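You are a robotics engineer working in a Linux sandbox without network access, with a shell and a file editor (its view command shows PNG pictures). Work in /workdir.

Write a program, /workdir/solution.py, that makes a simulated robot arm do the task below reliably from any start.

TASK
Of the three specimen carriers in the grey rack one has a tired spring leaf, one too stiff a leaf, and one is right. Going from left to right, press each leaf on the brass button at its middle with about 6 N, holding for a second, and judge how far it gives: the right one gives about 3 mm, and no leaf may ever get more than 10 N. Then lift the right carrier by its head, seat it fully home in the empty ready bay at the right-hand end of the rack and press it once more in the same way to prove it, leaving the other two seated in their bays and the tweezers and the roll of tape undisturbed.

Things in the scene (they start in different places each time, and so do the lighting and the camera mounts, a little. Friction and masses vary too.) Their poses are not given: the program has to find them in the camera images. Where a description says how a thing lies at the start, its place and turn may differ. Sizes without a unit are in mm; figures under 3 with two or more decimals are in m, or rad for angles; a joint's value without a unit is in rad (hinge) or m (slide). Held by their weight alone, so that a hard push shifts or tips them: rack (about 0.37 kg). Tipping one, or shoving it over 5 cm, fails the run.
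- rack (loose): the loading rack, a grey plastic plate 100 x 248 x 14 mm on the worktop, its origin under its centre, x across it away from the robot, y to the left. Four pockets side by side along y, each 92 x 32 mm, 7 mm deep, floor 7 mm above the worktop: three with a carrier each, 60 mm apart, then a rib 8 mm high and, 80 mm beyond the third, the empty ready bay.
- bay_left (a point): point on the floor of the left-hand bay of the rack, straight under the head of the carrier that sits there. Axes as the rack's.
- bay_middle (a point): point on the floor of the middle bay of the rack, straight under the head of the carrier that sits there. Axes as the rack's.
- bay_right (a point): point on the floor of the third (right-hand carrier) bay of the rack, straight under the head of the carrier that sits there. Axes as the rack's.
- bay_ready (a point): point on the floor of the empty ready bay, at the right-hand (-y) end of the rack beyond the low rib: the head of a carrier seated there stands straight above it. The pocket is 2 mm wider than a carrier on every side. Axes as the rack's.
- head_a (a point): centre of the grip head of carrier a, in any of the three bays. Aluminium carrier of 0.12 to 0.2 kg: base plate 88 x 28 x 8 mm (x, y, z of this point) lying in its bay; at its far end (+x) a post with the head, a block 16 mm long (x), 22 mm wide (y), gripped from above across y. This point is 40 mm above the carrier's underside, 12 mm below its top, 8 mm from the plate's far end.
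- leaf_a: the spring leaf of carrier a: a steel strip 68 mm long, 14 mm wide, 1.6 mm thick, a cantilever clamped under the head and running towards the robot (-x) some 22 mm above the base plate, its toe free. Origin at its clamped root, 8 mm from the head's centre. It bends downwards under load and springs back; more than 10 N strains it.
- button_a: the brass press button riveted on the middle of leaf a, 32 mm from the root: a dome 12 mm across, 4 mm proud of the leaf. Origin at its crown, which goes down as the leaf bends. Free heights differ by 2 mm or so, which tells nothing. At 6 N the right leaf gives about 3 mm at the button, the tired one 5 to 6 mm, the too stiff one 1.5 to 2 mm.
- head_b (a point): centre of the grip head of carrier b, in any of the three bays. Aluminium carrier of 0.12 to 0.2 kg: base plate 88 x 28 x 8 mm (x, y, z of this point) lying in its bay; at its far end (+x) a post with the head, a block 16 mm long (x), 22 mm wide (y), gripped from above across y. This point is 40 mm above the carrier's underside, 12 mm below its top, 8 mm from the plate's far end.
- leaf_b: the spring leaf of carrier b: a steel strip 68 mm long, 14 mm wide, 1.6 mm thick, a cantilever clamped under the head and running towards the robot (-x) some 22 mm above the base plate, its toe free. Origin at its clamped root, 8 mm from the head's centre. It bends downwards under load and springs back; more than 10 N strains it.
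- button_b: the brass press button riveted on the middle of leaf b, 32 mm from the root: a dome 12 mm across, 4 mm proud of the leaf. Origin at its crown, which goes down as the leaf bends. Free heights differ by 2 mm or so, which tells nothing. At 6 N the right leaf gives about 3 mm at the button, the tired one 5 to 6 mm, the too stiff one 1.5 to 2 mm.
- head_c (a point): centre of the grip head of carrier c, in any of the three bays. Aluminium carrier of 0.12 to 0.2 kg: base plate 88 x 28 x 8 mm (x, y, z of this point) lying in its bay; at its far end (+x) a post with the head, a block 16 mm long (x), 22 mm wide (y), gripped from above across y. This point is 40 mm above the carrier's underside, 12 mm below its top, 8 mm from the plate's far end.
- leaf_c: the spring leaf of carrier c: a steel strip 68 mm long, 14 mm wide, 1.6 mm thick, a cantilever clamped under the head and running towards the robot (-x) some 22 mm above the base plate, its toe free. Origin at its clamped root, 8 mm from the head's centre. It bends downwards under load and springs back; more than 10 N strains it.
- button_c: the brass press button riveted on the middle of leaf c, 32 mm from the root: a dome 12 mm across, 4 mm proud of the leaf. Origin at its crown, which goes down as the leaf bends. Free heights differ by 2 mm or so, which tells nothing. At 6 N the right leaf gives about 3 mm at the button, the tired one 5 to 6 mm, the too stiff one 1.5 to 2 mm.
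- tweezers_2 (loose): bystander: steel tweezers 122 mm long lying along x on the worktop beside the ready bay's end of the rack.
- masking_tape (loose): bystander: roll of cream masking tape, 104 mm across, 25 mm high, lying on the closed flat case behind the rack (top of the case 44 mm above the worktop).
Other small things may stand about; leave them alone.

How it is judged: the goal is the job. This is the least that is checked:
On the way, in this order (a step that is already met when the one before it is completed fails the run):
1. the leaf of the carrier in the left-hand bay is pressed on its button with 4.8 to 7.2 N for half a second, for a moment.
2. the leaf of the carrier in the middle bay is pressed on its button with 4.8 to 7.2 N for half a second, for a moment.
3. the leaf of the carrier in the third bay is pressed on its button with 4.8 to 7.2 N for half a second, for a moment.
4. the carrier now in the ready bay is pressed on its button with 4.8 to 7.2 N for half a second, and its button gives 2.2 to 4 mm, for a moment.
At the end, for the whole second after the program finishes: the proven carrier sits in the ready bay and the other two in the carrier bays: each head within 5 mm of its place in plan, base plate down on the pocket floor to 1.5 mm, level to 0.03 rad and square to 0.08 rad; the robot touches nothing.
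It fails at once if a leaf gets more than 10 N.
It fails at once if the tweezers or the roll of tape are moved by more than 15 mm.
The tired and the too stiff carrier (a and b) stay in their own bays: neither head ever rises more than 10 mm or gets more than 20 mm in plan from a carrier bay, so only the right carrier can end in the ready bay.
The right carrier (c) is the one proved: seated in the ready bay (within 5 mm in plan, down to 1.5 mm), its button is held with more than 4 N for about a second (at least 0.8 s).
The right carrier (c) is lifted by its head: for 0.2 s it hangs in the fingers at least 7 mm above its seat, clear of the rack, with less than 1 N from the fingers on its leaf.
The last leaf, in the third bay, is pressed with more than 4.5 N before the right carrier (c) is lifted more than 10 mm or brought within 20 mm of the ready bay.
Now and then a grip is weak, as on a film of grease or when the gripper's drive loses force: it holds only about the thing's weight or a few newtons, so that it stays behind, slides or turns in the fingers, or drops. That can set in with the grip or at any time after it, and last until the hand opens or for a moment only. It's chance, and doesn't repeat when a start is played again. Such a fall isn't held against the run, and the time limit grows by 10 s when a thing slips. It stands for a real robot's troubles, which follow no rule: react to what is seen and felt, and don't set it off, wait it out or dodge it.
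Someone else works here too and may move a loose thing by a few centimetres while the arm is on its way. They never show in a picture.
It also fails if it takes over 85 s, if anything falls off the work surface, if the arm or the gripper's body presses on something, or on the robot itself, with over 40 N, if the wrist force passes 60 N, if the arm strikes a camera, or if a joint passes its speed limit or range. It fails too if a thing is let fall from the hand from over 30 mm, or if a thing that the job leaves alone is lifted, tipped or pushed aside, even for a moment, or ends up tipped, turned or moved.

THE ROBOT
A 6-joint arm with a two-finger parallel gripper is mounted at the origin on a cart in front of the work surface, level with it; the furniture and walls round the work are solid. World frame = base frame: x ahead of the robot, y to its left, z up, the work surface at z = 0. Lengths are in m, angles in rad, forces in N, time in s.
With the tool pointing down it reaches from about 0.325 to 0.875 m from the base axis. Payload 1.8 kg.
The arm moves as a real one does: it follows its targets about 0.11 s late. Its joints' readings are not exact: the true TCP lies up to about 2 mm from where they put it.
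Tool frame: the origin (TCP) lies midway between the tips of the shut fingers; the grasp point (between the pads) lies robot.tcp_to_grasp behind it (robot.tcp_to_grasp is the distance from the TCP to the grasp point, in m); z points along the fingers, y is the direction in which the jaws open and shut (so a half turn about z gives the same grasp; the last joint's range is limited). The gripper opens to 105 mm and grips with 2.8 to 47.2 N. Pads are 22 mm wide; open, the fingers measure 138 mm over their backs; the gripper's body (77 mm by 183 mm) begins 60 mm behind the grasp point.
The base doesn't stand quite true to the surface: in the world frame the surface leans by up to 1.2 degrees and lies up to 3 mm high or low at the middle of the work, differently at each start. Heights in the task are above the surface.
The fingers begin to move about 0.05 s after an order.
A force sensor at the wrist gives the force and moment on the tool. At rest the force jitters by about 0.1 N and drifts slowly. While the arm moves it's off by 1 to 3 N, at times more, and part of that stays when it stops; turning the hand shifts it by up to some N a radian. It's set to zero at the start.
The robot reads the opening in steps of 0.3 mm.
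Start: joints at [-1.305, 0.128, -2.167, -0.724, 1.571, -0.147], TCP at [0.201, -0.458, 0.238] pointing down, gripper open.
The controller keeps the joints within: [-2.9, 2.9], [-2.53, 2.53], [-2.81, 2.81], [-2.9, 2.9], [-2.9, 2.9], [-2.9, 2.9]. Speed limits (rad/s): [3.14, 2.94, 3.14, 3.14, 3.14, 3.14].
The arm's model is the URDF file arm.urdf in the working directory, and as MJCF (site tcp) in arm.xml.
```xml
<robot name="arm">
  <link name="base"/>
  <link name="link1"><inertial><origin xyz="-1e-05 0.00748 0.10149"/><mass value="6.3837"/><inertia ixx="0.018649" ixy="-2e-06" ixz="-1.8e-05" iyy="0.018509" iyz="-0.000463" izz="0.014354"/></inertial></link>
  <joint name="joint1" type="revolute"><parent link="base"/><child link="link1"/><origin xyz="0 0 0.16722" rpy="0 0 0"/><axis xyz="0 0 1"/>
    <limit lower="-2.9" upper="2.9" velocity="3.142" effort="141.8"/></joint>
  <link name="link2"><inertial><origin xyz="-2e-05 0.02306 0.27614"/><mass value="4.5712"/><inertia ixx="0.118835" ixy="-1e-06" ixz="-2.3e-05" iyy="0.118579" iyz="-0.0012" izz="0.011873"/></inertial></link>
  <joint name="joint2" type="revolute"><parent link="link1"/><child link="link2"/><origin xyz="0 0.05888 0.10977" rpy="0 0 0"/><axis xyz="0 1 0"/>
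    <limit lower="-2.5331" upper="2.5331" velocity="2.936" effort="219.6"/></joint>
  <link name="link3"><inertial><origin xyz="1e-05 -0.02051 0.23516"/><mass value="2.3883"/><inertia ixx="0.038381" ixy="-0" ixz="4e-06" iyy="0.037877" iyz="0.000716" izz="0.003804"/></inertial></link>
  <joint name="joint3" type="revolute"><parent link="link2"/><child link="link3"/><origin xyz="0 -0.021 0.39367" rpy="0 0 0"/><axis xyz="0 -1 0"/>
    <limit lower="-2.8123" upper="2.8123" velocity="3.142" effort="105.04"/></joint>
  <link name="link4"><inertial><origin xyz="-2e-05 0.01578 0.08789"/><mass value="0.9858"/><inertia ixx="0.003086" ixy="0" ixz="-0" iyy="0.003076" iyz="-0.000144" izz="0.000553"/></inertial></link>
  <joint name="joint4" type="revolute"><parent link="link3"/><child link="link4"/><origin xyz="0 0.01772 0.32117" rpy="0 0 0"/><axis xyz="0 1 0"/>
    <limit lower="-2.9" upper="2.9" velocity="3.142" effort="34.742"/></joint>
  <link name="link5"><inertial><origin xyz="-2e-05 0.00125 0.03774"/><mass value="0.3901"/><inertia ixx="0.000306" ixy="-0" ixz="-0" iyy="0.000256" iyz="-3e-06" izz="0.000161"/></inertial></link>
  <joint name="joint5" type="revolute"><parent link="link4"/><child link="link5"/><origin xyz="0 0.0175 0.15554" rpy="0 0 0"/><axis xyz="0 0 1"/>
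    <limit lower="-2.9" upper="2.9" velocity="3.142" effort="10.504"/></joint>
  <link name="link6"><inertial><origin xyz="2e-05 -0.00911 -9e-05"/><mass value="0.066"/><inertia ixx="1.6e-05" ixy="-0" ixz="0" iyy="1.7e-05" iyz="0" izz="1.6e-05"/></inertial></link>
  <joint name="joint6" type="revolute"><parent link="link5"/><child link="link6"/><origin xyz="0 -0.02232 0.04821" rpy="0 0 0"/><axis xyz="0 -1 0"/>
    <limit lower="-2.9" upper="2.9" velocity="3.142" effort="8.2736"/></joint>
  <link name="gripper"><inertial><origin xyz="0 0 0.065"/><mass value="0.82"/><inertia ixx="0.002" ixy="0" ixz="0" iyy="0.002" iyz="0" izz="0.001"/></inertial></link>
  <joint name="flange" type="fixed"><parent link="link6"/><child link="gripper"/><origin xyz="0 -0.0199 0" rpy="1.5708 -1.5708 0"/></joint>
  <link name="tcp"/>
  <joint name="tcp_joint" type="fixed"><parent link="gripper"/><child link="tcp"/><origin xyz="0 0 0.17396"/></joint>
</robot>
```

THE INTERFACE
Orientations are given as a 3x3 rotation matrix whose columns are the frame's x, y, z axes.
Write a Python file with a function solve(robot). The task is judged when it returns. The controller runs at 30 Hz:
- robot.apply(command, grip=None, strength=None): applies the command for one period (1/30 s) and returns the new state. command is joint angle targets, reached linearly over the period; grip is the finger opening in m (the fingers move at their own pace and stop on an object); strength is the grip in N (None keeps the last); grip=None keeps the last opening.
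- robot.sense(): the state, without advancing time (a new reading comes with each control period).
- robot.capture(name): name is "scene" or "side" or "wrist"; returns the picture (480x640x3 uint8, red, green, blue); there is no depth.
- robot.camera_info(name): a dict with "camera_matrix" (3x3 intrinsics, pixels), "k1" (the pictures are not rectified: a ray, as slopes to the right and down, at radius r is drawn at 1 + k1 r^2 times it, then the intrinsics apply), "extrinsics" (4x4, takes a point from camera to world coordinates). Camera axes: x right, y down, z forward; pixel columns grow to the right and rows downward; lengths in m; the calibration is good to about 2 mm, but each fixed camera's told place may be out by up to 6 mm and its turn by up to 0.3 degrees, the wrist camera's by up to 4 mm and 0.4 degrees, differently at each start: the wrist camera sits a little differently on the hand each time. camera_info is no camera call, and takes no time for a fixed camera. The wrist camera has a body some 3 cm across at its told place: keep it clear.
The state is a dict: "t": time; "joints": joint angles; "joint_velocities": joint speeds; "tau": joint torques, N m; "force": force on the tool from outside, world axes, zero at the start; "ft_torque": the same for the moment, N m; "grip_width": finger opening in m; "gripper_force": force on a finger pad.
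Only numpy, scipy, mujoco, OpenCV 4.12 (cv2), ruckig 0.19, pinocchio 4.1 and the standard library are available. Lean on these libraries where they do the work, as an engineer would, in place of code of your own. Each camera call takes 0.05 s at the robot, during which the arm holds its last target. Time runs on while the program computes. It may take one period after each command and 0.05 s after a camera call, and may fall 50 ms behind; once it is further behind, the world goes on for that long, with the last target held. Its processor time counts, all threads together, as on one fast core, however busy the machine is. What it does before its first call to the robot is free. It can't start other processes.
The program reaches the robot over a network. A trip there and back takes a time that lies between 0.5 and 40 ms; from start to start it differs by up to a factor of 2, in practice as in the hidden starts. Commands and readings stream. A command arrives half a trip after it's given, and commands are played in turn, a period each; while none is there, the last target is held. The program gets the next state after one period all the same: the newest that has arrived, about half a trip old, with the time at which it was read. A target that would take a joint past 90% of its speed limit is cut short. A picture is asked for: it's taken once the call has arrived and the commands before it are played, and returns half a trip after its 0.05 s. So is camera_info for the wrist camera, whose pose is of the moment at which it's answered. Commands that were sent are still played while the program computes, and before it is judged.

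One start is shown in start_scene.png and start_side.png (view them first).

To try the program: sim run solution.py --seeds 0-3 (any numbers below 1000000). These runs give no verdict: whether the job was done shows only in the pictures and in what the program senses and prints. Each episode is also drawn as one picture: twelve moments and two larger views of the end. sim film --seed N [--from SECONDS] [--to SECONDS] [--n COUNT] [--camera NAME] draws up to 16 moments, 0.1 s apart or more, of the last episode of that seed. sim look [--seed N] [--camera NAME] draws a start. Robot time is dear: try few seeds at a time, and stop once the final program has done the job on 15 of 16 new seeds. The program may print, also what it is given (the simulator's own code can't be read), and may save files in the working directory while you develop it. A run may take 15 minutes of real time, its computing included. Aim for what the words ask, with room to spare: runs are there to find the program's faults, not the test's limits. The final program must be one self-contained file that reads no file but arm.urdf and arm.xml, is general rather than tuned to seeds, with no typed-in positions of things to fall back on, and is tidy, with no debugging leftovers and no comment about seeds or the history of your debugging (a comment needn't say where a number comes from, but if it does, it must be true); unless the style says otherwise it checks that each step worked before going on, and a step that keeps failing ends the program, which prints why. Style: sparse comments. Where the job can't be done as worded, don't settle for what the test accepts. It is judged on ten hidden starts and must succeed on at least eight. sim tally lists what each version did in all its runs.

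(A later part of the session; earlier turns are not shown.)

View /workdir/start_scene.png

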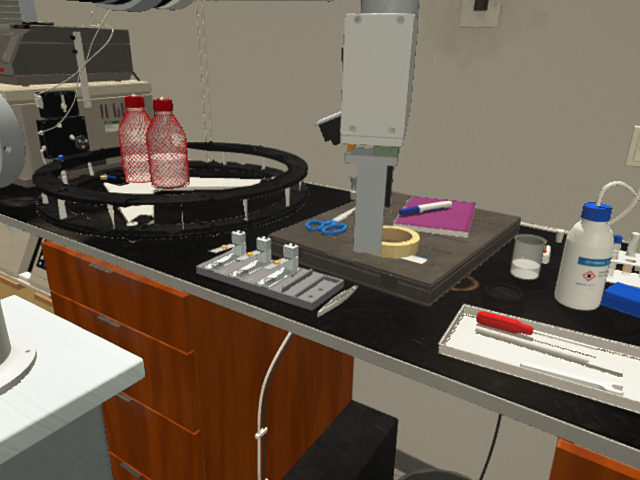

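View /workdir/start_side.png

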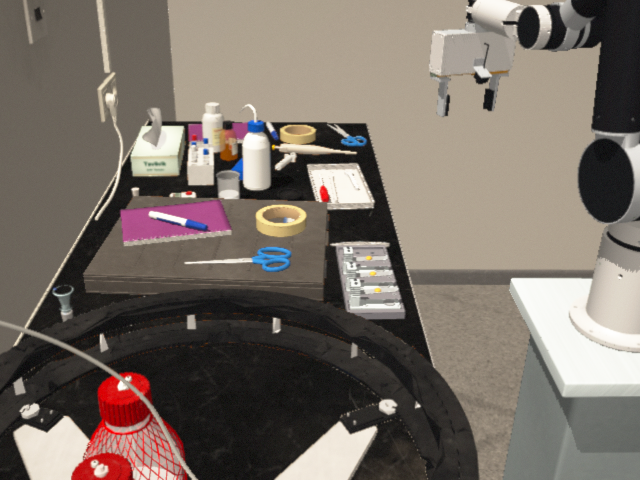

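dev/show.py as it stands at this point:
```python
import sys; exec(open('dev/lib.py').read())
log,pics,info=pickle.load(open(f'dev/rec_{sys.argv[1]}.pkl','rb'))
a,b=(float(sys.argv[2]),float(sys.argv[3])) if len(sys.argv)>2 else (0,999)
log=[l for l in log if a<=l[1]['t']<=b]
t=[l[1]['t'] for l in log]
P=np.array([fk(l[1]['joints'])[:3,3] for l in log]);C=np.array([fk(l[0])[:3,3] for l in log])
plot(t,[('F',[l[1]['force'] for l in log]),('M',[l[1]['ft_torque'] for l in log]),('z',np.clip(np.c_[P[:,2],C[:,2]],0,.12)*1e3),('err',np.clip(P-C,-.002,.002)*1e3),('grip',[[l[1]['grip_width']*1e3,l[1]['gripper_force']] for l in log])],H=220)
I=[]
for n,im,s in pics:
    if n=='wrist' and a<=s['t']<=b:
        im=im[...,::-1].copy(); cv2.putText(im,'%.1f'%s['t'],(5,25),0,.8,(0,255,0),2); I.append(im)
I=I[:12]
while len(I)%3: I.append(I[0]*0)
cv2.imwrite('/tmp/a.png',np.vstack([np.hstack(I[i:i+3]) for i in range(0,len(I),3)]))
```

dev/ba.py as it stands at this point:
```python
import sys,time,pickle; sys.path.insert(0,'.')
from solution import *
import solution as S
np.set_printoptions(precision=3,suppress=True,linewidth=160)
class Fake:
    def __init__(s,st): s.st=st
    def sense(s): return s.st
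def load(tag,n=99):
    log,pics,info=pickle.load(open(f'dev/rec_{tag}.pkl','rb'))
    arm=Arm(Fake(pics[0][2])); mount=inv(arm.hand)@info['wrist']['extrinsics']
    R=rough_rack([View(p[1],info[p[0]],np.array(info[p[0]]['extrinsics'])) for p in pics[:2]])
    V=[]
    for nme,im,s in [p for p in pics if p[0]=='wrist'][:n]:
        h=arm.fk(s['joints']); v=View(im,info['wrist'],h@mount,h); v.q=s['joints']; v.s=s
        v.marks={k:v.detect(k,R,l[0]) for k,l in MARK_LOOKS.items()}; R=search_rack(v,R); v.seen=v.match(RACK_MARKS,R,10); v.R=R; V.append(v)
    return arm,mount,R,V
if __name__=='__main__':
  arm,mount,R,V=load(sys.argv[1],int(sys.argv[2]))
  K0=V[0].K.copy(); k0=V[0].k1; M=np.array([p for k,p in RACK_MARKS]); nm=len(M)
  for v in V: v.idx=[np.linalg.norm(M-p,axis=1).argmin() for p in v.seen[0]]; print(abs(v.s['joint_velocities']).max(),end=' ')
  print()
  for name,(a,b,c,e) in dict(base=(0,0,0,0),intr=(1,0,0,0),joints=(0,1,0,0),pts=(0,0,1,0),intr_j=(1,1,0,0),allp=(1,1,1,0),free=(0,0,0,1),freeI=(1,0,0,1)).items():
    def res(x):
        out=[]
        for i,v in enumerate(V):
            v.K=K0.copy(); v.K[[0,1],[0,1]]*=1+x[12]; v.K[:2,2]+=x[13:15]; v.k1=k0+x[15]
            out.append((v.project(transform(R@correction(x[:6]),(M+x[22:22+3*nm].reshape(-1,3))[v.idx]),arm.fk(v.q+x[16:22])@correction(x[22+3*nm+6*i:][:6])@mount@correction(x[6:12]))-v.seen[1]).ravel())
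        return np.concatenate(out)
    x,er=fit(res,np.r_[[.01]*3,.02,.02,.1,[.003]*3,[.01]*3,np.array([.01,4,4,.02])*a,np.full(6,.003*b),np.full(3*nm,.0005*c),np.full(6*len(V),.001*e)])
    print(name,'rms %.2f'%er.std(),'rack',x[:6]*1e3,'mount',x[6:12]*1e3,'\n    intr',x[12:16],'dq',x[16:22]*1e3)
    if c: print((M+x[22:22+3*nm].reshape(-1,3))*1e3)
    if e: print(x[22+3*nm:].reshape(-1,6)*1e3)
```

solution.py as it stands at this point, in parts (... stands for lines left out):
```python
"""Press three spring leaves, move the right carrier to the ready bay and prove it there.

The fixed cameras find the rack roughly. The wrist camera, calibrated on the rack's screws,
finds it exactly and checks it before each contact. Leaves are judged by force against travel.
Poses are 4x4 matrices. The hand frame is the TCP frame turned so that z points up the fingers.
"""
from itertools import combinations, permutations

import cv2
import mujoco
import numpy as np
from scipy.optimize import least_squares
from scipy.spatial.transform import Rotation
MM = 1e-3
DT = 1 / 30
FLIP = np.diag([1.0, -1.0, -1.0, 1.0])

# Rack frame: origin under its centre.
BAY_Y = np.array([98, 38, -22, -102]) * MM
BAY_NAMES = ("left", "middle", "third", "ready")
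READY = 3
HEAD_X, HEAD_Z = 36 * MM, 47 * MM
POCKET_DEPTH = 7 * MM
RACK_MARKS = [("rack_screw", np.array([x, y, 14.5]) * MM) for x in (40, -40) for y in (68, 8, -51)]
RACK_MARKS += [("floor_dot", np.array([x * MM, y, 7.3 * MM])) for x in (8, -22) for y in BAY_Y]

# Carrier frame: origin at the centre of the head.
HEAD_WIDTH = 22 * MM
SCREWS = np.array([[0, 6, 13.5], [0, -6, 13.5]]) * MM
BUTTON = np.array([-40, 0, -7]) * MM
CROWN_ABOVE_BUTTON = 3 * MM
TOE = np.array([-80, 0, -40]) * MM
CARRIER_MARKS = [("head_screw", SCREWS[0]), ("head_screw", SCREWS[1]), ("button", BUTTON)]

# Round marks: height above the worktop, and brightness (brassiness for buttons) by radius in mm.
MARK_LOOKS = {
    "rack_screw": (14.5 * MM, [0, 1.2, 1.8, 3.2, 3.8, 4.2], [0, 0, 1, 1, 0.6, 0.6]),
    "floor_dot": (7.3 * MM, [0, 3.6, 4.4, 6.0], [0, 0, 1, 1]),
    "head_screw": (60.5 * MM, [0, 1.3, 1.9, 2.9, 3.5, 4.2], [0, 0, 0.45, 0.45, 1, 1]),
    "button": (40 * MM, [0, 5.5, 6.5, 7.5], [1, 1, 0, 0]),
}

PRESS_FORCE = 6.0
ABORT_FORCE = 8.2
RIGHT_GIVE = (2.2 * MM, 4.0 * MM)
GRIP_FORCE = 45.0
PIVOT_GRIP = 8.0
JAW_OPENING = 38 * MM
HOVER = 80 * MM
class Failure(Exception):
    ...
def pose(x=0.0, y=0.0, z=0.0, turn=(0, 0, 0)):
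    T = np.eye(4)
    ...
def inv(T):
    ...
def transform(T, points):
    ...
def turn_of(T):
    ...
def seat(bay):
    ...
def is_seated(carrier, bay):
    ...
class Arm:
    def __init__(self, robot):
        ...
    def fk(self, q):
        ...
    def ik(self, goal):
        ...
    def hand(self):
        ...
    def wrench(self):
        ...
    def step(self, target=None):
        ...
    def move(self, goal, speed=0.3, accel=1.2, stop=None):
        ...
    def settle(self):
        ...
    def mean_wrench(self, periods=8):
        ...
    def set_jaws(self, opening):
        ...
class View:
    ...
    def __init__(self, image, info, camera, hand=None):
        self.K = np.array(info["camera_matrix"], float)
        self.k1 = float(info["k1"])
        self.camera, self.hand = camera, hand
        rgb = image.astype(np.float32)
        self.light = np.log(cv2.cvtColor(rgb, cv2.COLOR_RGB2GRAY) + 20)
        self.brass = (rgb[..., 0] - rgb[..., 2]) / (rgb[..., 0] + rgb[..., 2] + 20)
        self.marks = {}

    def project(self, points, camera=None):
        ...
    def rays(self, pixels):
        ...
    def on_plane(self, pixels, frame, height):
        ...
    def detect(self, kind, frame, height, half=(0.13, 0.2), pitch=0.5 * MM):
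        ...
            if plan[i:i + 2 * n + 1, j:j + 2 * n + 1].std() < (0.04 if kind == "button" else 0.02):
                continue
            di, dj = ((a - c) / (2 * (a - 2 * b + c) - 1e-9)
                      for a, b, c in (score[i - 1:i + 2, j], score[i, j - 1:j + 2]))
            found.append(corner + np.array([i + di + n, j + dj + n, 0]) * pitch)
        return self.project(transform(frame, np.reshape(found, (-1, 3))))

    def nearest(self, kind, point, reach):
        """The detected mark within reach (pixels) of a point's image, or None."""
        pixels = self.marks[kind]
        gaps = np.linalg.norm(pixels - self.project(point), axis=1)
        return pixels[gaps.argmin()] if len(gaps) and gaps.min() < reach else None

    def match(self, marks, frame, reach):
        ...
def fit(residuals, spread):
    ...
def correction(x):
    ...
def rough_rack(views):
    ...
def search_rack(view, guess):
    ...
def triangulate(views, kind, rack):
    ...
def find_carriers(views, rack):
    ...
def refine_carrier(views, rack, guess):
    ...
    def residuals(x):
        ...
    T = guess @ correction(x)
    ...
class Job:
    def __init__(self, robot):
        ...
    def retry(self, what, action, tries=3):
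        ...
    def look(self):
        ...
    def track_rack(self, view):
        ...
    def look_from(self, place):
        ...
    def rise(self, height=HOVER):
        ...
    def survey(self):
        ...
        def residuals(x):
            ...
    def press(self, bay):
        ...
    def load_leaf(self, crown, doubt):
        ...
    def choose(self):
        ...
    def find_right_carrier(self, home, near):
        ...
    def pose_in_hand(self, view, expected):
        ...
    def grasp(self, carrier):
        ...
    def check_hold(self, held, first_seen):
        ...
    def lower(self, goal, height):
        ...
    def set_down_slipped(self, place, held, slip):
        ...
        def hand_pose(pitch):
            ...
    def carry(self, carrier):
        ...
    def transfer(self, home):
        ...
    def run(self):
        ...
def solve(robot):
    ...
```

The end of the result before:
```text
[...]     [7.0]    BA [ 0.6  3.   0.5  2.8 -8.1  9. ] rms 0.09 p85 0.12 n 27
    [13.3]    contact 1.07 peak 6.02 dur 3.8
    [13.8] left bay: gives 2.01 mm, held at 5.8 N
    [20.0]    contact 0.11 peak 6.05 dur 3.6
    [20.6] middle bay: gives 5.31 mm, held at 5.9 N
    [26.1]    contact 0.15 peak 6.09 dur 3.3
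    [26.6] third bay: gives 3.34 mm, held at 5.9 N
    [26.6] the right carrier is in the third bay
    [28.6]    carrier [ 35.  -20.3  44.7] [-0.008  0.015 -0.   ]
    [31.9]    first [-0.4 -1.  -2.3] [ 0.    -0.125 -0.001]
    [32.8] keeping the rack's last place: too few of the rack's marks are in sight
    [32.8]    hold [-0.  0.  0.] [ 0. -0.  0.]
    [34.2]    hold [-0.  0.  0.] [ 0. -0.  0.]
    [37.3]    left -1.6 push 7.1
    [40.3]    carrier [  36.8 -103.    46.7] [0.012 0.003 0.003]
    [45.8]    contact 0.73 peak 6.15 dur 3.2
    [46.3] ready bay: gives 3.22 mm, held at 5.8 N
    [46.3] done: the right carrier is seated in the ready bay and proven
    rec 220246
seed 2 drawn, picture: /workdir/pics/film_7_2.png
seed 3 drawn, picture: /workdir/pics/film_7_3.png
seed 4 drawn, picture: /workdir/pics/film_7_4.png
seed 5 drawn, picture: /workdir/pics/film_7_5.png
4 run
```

```bash
cd /workdir; python3 dev/show.py 219770; cp /tmp/a.png /tmp/b.png; python3 dev/show.py 220168 24 41
```

View /tmp/b.png

View /tmp/a.png

View /tmp/p.png

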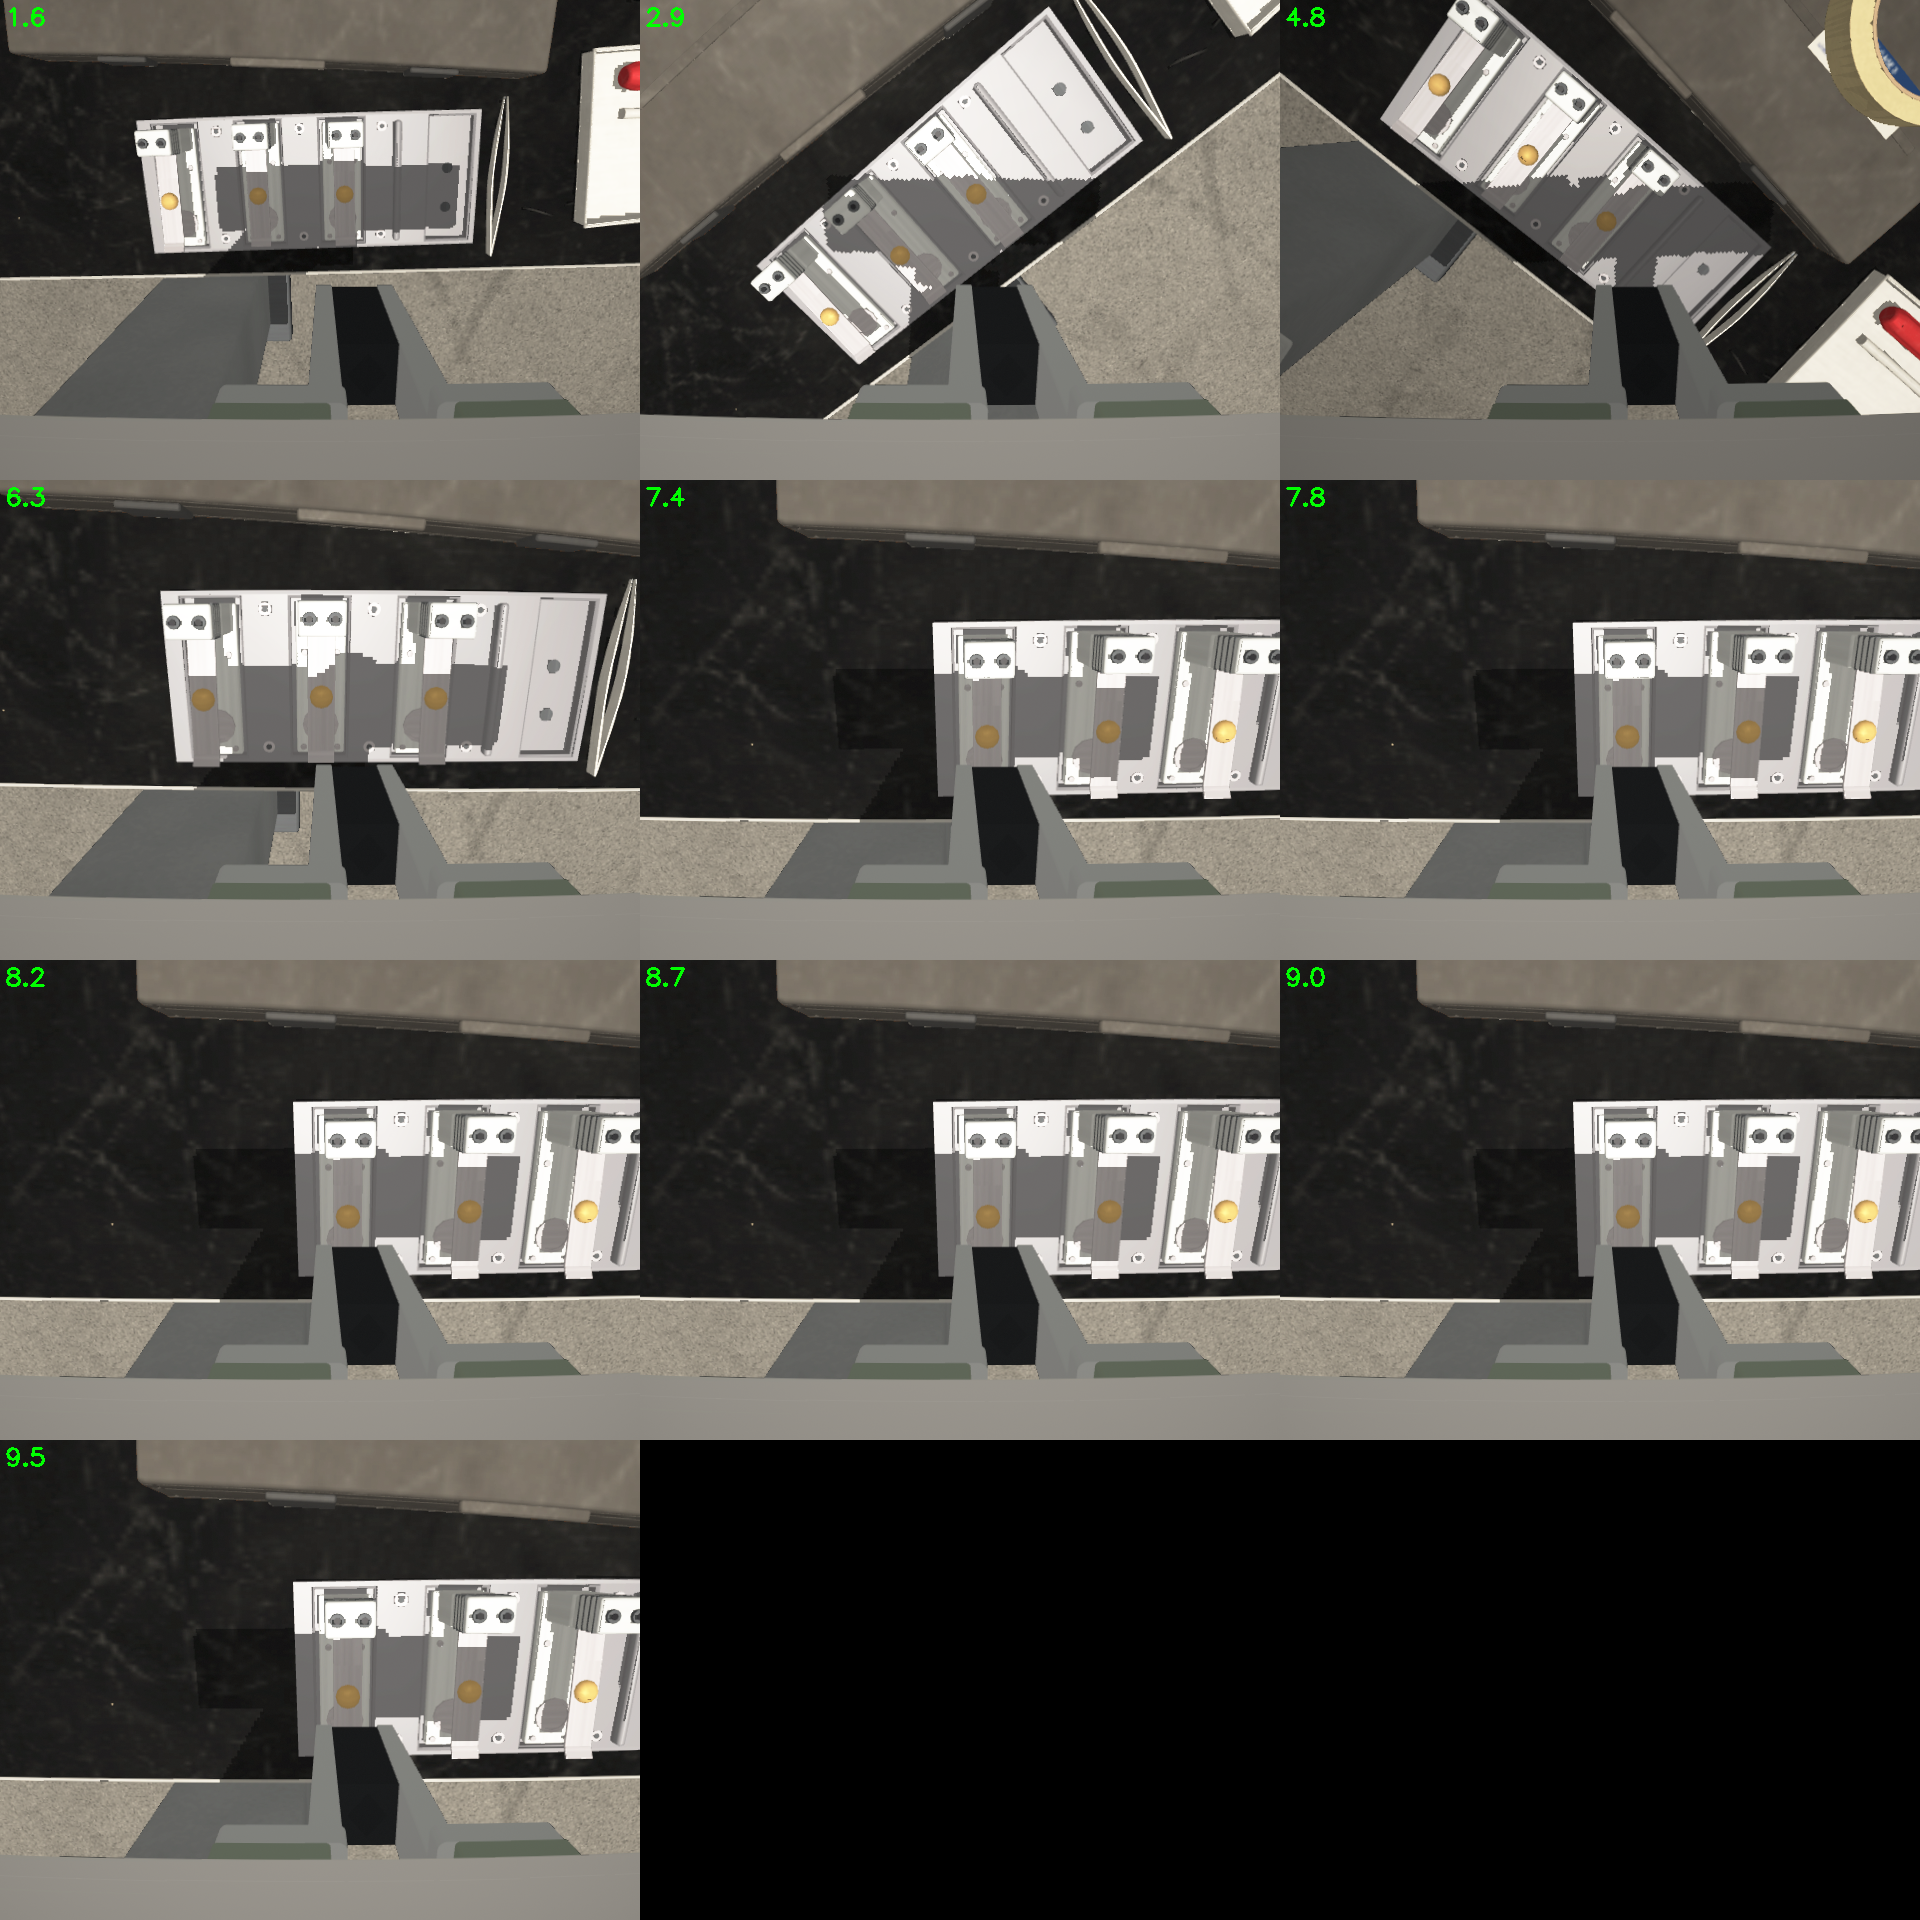

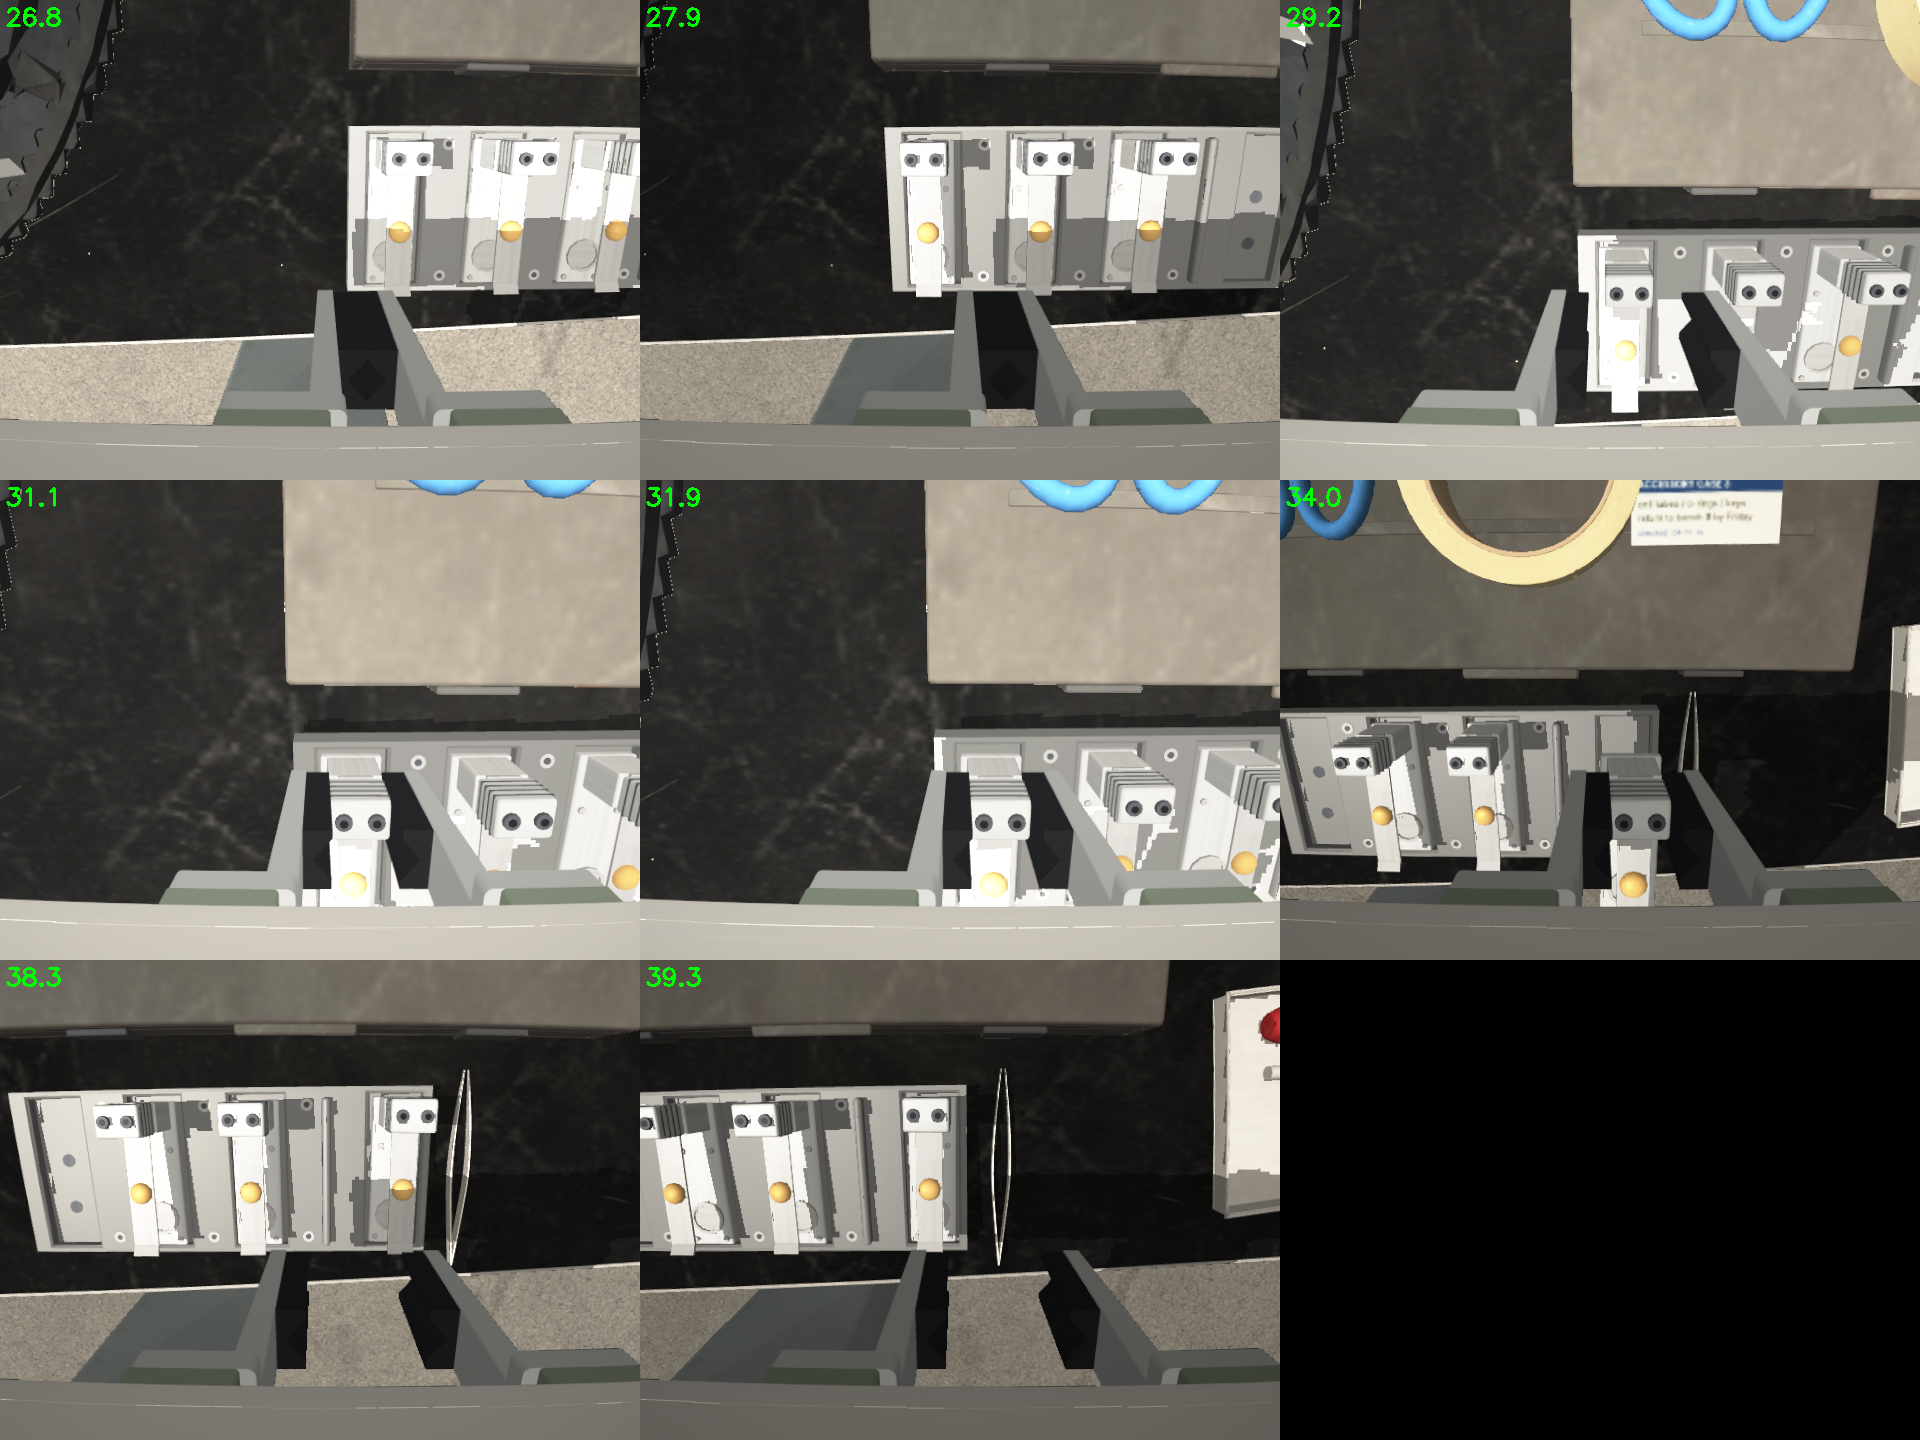

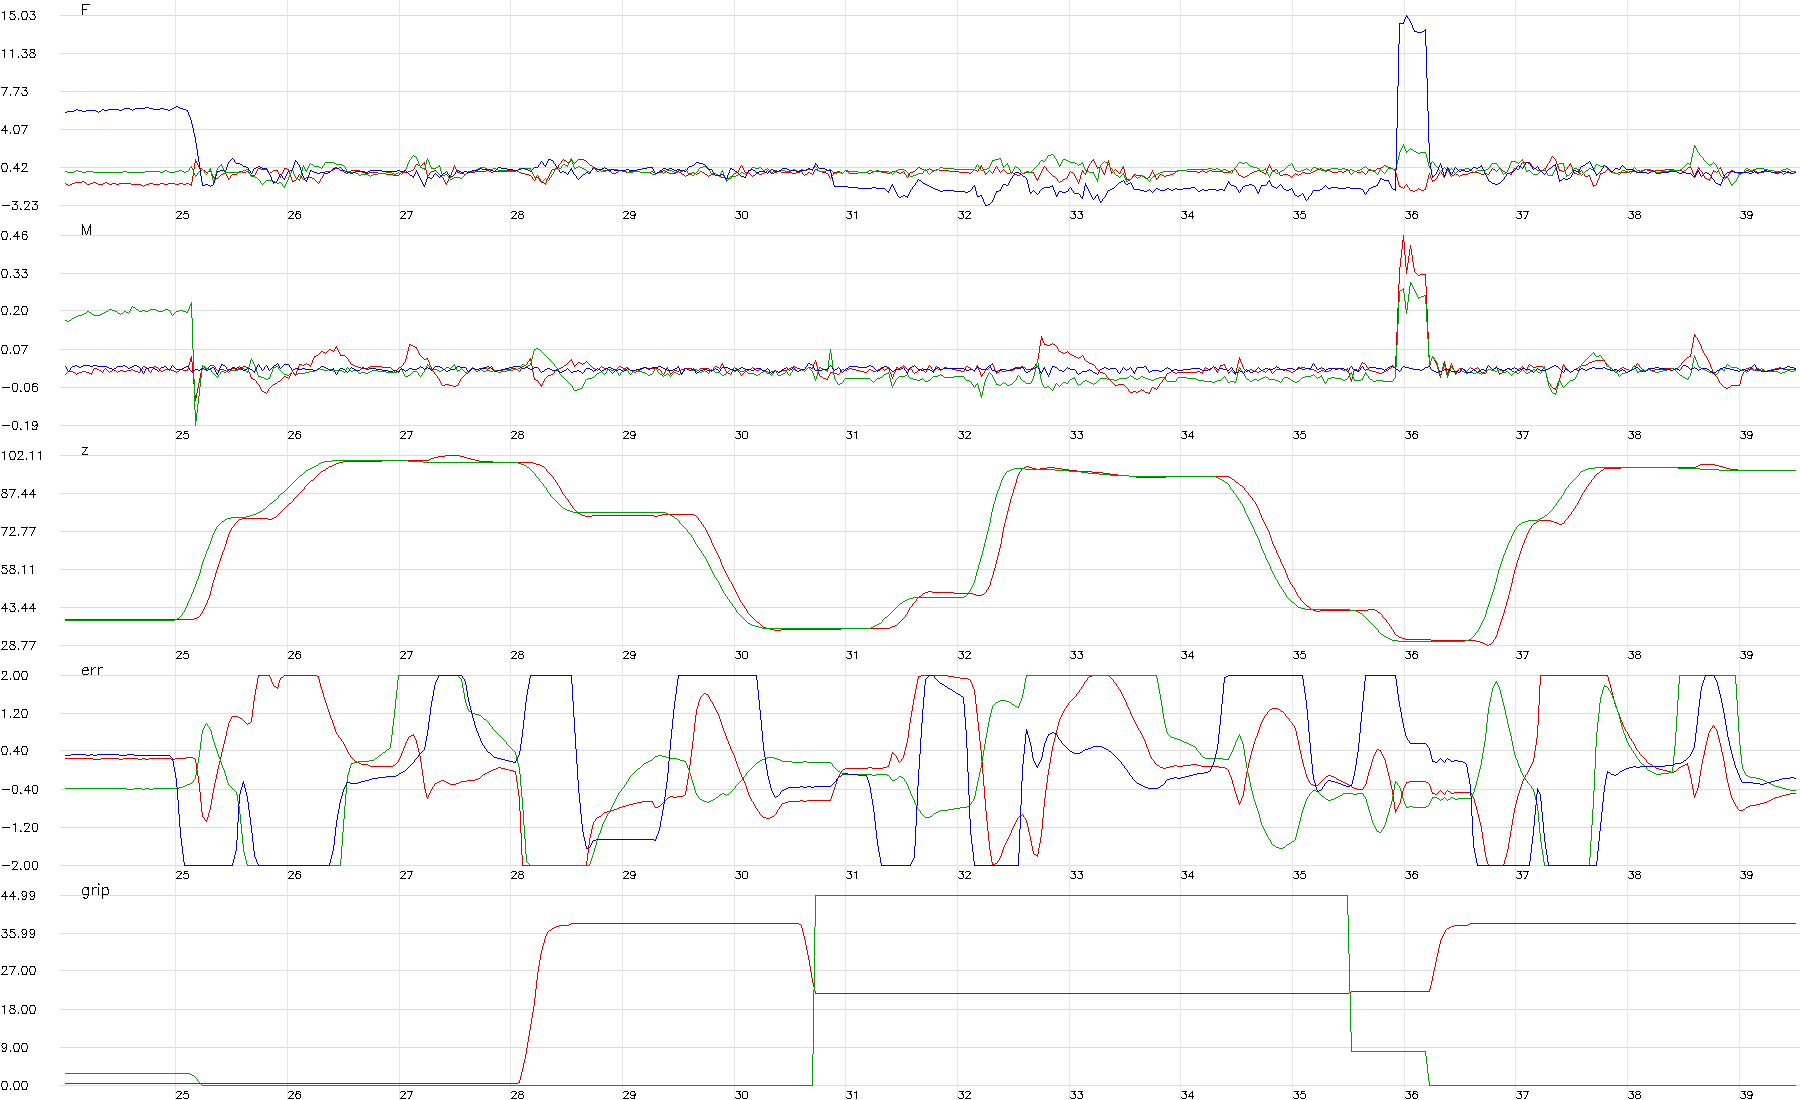

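```bash
cd /workdir; cat > dev/edit2.py <<'E'
s=open('solution.py').read()
def rep(a,b):
    global s
    assert s.count(a)==1,a
    s=s.replace(a,b)
rep('POCKET_DEPTH = 7 * MM\n','RACK_SIZE = np.array([100, 248, 14]) * MM\nPOCKET_DEPTH = 7 * MM\n')
rep('''        self.light = np.log(cv2.cvtColor(rgb, cv2.COLOR_RGB2GRAY) + 20)
''','''        self.grey = cv2.cvtColor(rgb, cv2.COLOR_RGB2GRAY)
        self.light = np.log(self.grey + 20)
''')
rep('''    def nearest(self''','''    def outline(self, rack, reach):
        """Points on the rack's silhouette, the pixels where it is seen, and its normals there."""
        eye = transform(inv(rack), self.camera[:3, 3])
        offsets = np.arange(-reach - 3, reach + 3.1, 0.5)
        found = []
        for axis, sign in product((0, 1), (-1, 1)):
            out, along = sign * np.eye(3)[axis], np.eye(3)[1 - axis]
            half = RACK_SIZE / 2
            height = 0.0 if eye @ out > half[axis] else RACK_SIZE[2]
            points = out * half + np.outer(np.arange(6 * MM - half @ along, half @ along, 8 * MM), along)
            points[:, 2] = height
            pixels = self.project(transform(rack, points))
            tangents = self.project(transform(rack, points + along * MM)) - pixels
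            normals = tangents[:, ::-1] * [1, -1] / np.linalg.norm(tangents, axis=1, keepdims=True)
            normals *= np.sign(normals[0] @ (self.project(transform(rack, points[0] + out * MM))[0] - pixels[0]))
            lines = (pixels[:, None] + normals[:, None] * offsets[:, None]).astype(np.float32)
            profiles = cv2.remap(self.grey, lines, None, cv2.INTER_LINEAR, borderValue=np.nan)
            for point, pixel, normal, grey in zip(points, pixels, normals, profiles):
                # The silhouette is the outermost fall in brightness, onto the dark worktop.
                falls = np.flatnonzero(grey[:-4] - grey[4:] > 22)
                if np.isnan(grey).any() or not len(falls) or not 6 <= falls[-1] < len(grey) - 6:
                    continue
                window = grey[falls[-1] - 4:falls[-1] + 6]
                fall = np.clip(-np.diff(window), 0, None) ** 2
                if window[-1] < 0.6 * window[0]:
                    offset = offsets[falls[-1] - 4] + 0.25 + 0.5 * np.average(np.arange(9), weights=fall)
                    found.append(np.r_[point, pixel + offset * normal, normal])
        return np.split(np.reshape(found, (-1, 7)), [3, 5], axis=1)

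    def nearest(self''')
rep('combinations, permutations','combinations, permutations, product')
open('solution.py','w').write(s)
E
python3 dev/edit2.py
cat > dev/t1.py <<'E'
exec(open('dev/ba.py').read().split("if __name__")[0])
import glob
for tag in ['218417','220168','219770','220266','220246']:
    arm,mount,R,V=load(tag,4)
    def res(x): return np.concatenate([(v.project(transform(R@correction(x[:6]),v.seen[0]),v.hand@mount@correction(x[6:]))-v.seen[1]).ravel() for v in V])
    x,e=fit(res,[.01]*3+[.02,.02,.1]+[.003]*3+[.01]*3); R=R@correction(x[:6]); mount=mount@correction(x[6:])
    log,pics,info=pickle.load(open(f'dev/rec_{tag}.pkl','rb'))
    W=[]
    for n,im,s in pics:
        if n=='wrist':
            h=arm.fk(s['joints']); v=View(im,info['wrist'],h@mount,h); v.marks={k:v.detect(k,R,l[0]) for k,l in MARK_LOOKS.items()}; v.im=im; W.append(v)
    D={k:[] for k in range(8)}; I=[]
    for v in W:
        p,u,n=v.outline(R,5); q=np.array([v.on_plane(a,R,b[2])[0] for a,b in zip(u,p)]); im=v.im[...,::-1].copy()
        for a,b,c in zip(p,q,u):
            ax=0 if abs(abs(a[0])-.05)<1e-6 and abs(abs(a[1])-.124)>1e-6 else 1; D[ax*2+int(a[ax]>0)+4*int(a[2]==0)].append(b[ax]*1e3); cv2.circle(im,tuple(np.round(c).astype(int)),2,(0,0,255),-1)
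        for k,col in zip(v.marks,[(0,255,0),(255,255,0),(255,0,255),(255,0,0)]):
            for c in v.marks[k]: cv2.circle(im,tuple(np.round(c).astype(int)),{'rack_screw':6,'floor_dot':12}.get(k,9),col,1)
        I.append(im)
    print(tag,[(k,len(d),np.percentile(d,[15,50,85]).round(2)) for k,d in D.items() if d])
    # free points of carriers
    for bay in range(3):
        P=[]
        for k,p in CARRIER_MARKS:
            p=transform(seat(bay),p); ob=[(v,v.nearest(k,transform(R,p),6)) for v in W[:7]]; ob=[o for o in ob if o[1] is not None]
            x,e=fit(lambda x:np.concatenate([v.project(transform(R,p+x))[0]-u for v,u in ob]),[.01]*3); P.append((p+x)*1e3)
        print('   sep %.2f z %.1f %.1f dx %.2f bz %.1f'%(np.linalg.norm(P[0]-P[1]),P[0][2],P[1][2],(P[0][0]+P[1][0])/2-P[2][0],P[2][2]))
    if tag=='220168': cv2.imwrite('/tmp/a.png',np.vstack([np.hstack(I[i:i+3]) for i in (0,6,9)]))
    pickle.dump((R,mount),open(f'dev/cal_{tag}.pkl','wb'))
E
python3 dev/t1.py
```

View /tmp/a.png

```text
218417 [(0, 305, array([-50.21, -50.05, -49.92])), (1, 235, array([49.97, 50.09, 50.24])), (2, 138, array([-123.33, -123.16, -122.83])), (3, 126, array([124.91, 125.06, 125.34])), (5, 201, array([49.68, 49.82, 50.19]))]
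   sep 11.64 z 58.9 59.6 dx 39.74 bz 41.0
   sep 11.53 z 59.9 59.9 dx 39.67 bz 41.9
   sep 11.61 z 59.9 59.9 dx 39.92 bz 40.2
220168 [(0, 304, array([-50.23, -50.06, -49.92])), (1, 226, array([50.06, 50.16, 50.25])), (2, 95, array([-123.32, -123.19, -122.99])), (3, 115, array([124.89, 125.06, 125.29])), (5, 187, array([49.56, 50.02, 50.2 ])), (7, 12, array([124.36, 124.52, 124.63]))]
   sep 11.54 z 59.8 60.0 dx 39.56 bz 42.2
   sep 11.57 z 60.1 60.0 dx 39.69 bz 41.3
   sep 11.55 z 59.9 59.9 dx 39.83 bz 40.1
219770 [(0, 203, array([-50.53, -50.23, -50.04])), (1, 121, array([49.93, 50.09, 50.2 ])), (2, 45, array([-123.6 , -123.53, -123.4 ])), (3, 112, array([124.77, 124.88, 125.01])), (5, 150, array([49.14, 49.25, 49.33]))]
   sep 11.48 z 59.3 59.7 dx 39.38 bz 41.6
   sep 11.53 z 60.0 60.1 dx 39.72 bz 40.0
   sep 11.52 z 60.0 60.4 dx 39.79 bz 41.3
220266 [(0, 323, array([-50.23, -50.08, -49.86])), (1, 236, array([49.98, 50.08, 50.23])), (2, 132, array([-123.44, -123.24, -122.94])), (3, 132, array([124.68, 124.89, 125.18])), (5, 235, array([49.72, 49.98, 50.18]))]
   sep 11.61 z 59.0 59.5 dx 39.74 bz 40.8
   sep 11.58 z 59.7 59.6 dx 39.73 bz 41.9
   sep 11.57 z 59.6 60.0 dx 39.92 bz 40.2
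220246 [(0, 307, array([-50.3 , -50.06, -49.8 ])), (1, 237, array([50.01, 50.13, 50.25])), (2, 154, array([-123.44, -123.18, -122.87])), (3, 127, array([124.73, 124.99, 125.2 ])), (5, 234, array([49.87, 50.06, 50.3 ]))]
   sep 11.57 z 59.1 59.5 dx 39.84 bz 39.9
   sep 11.62 z 59.8 59.6 dx 39.82 bz 41.1
   sep 11.49 z 59.8 60.2 dx 39.77 bz 41.6
```

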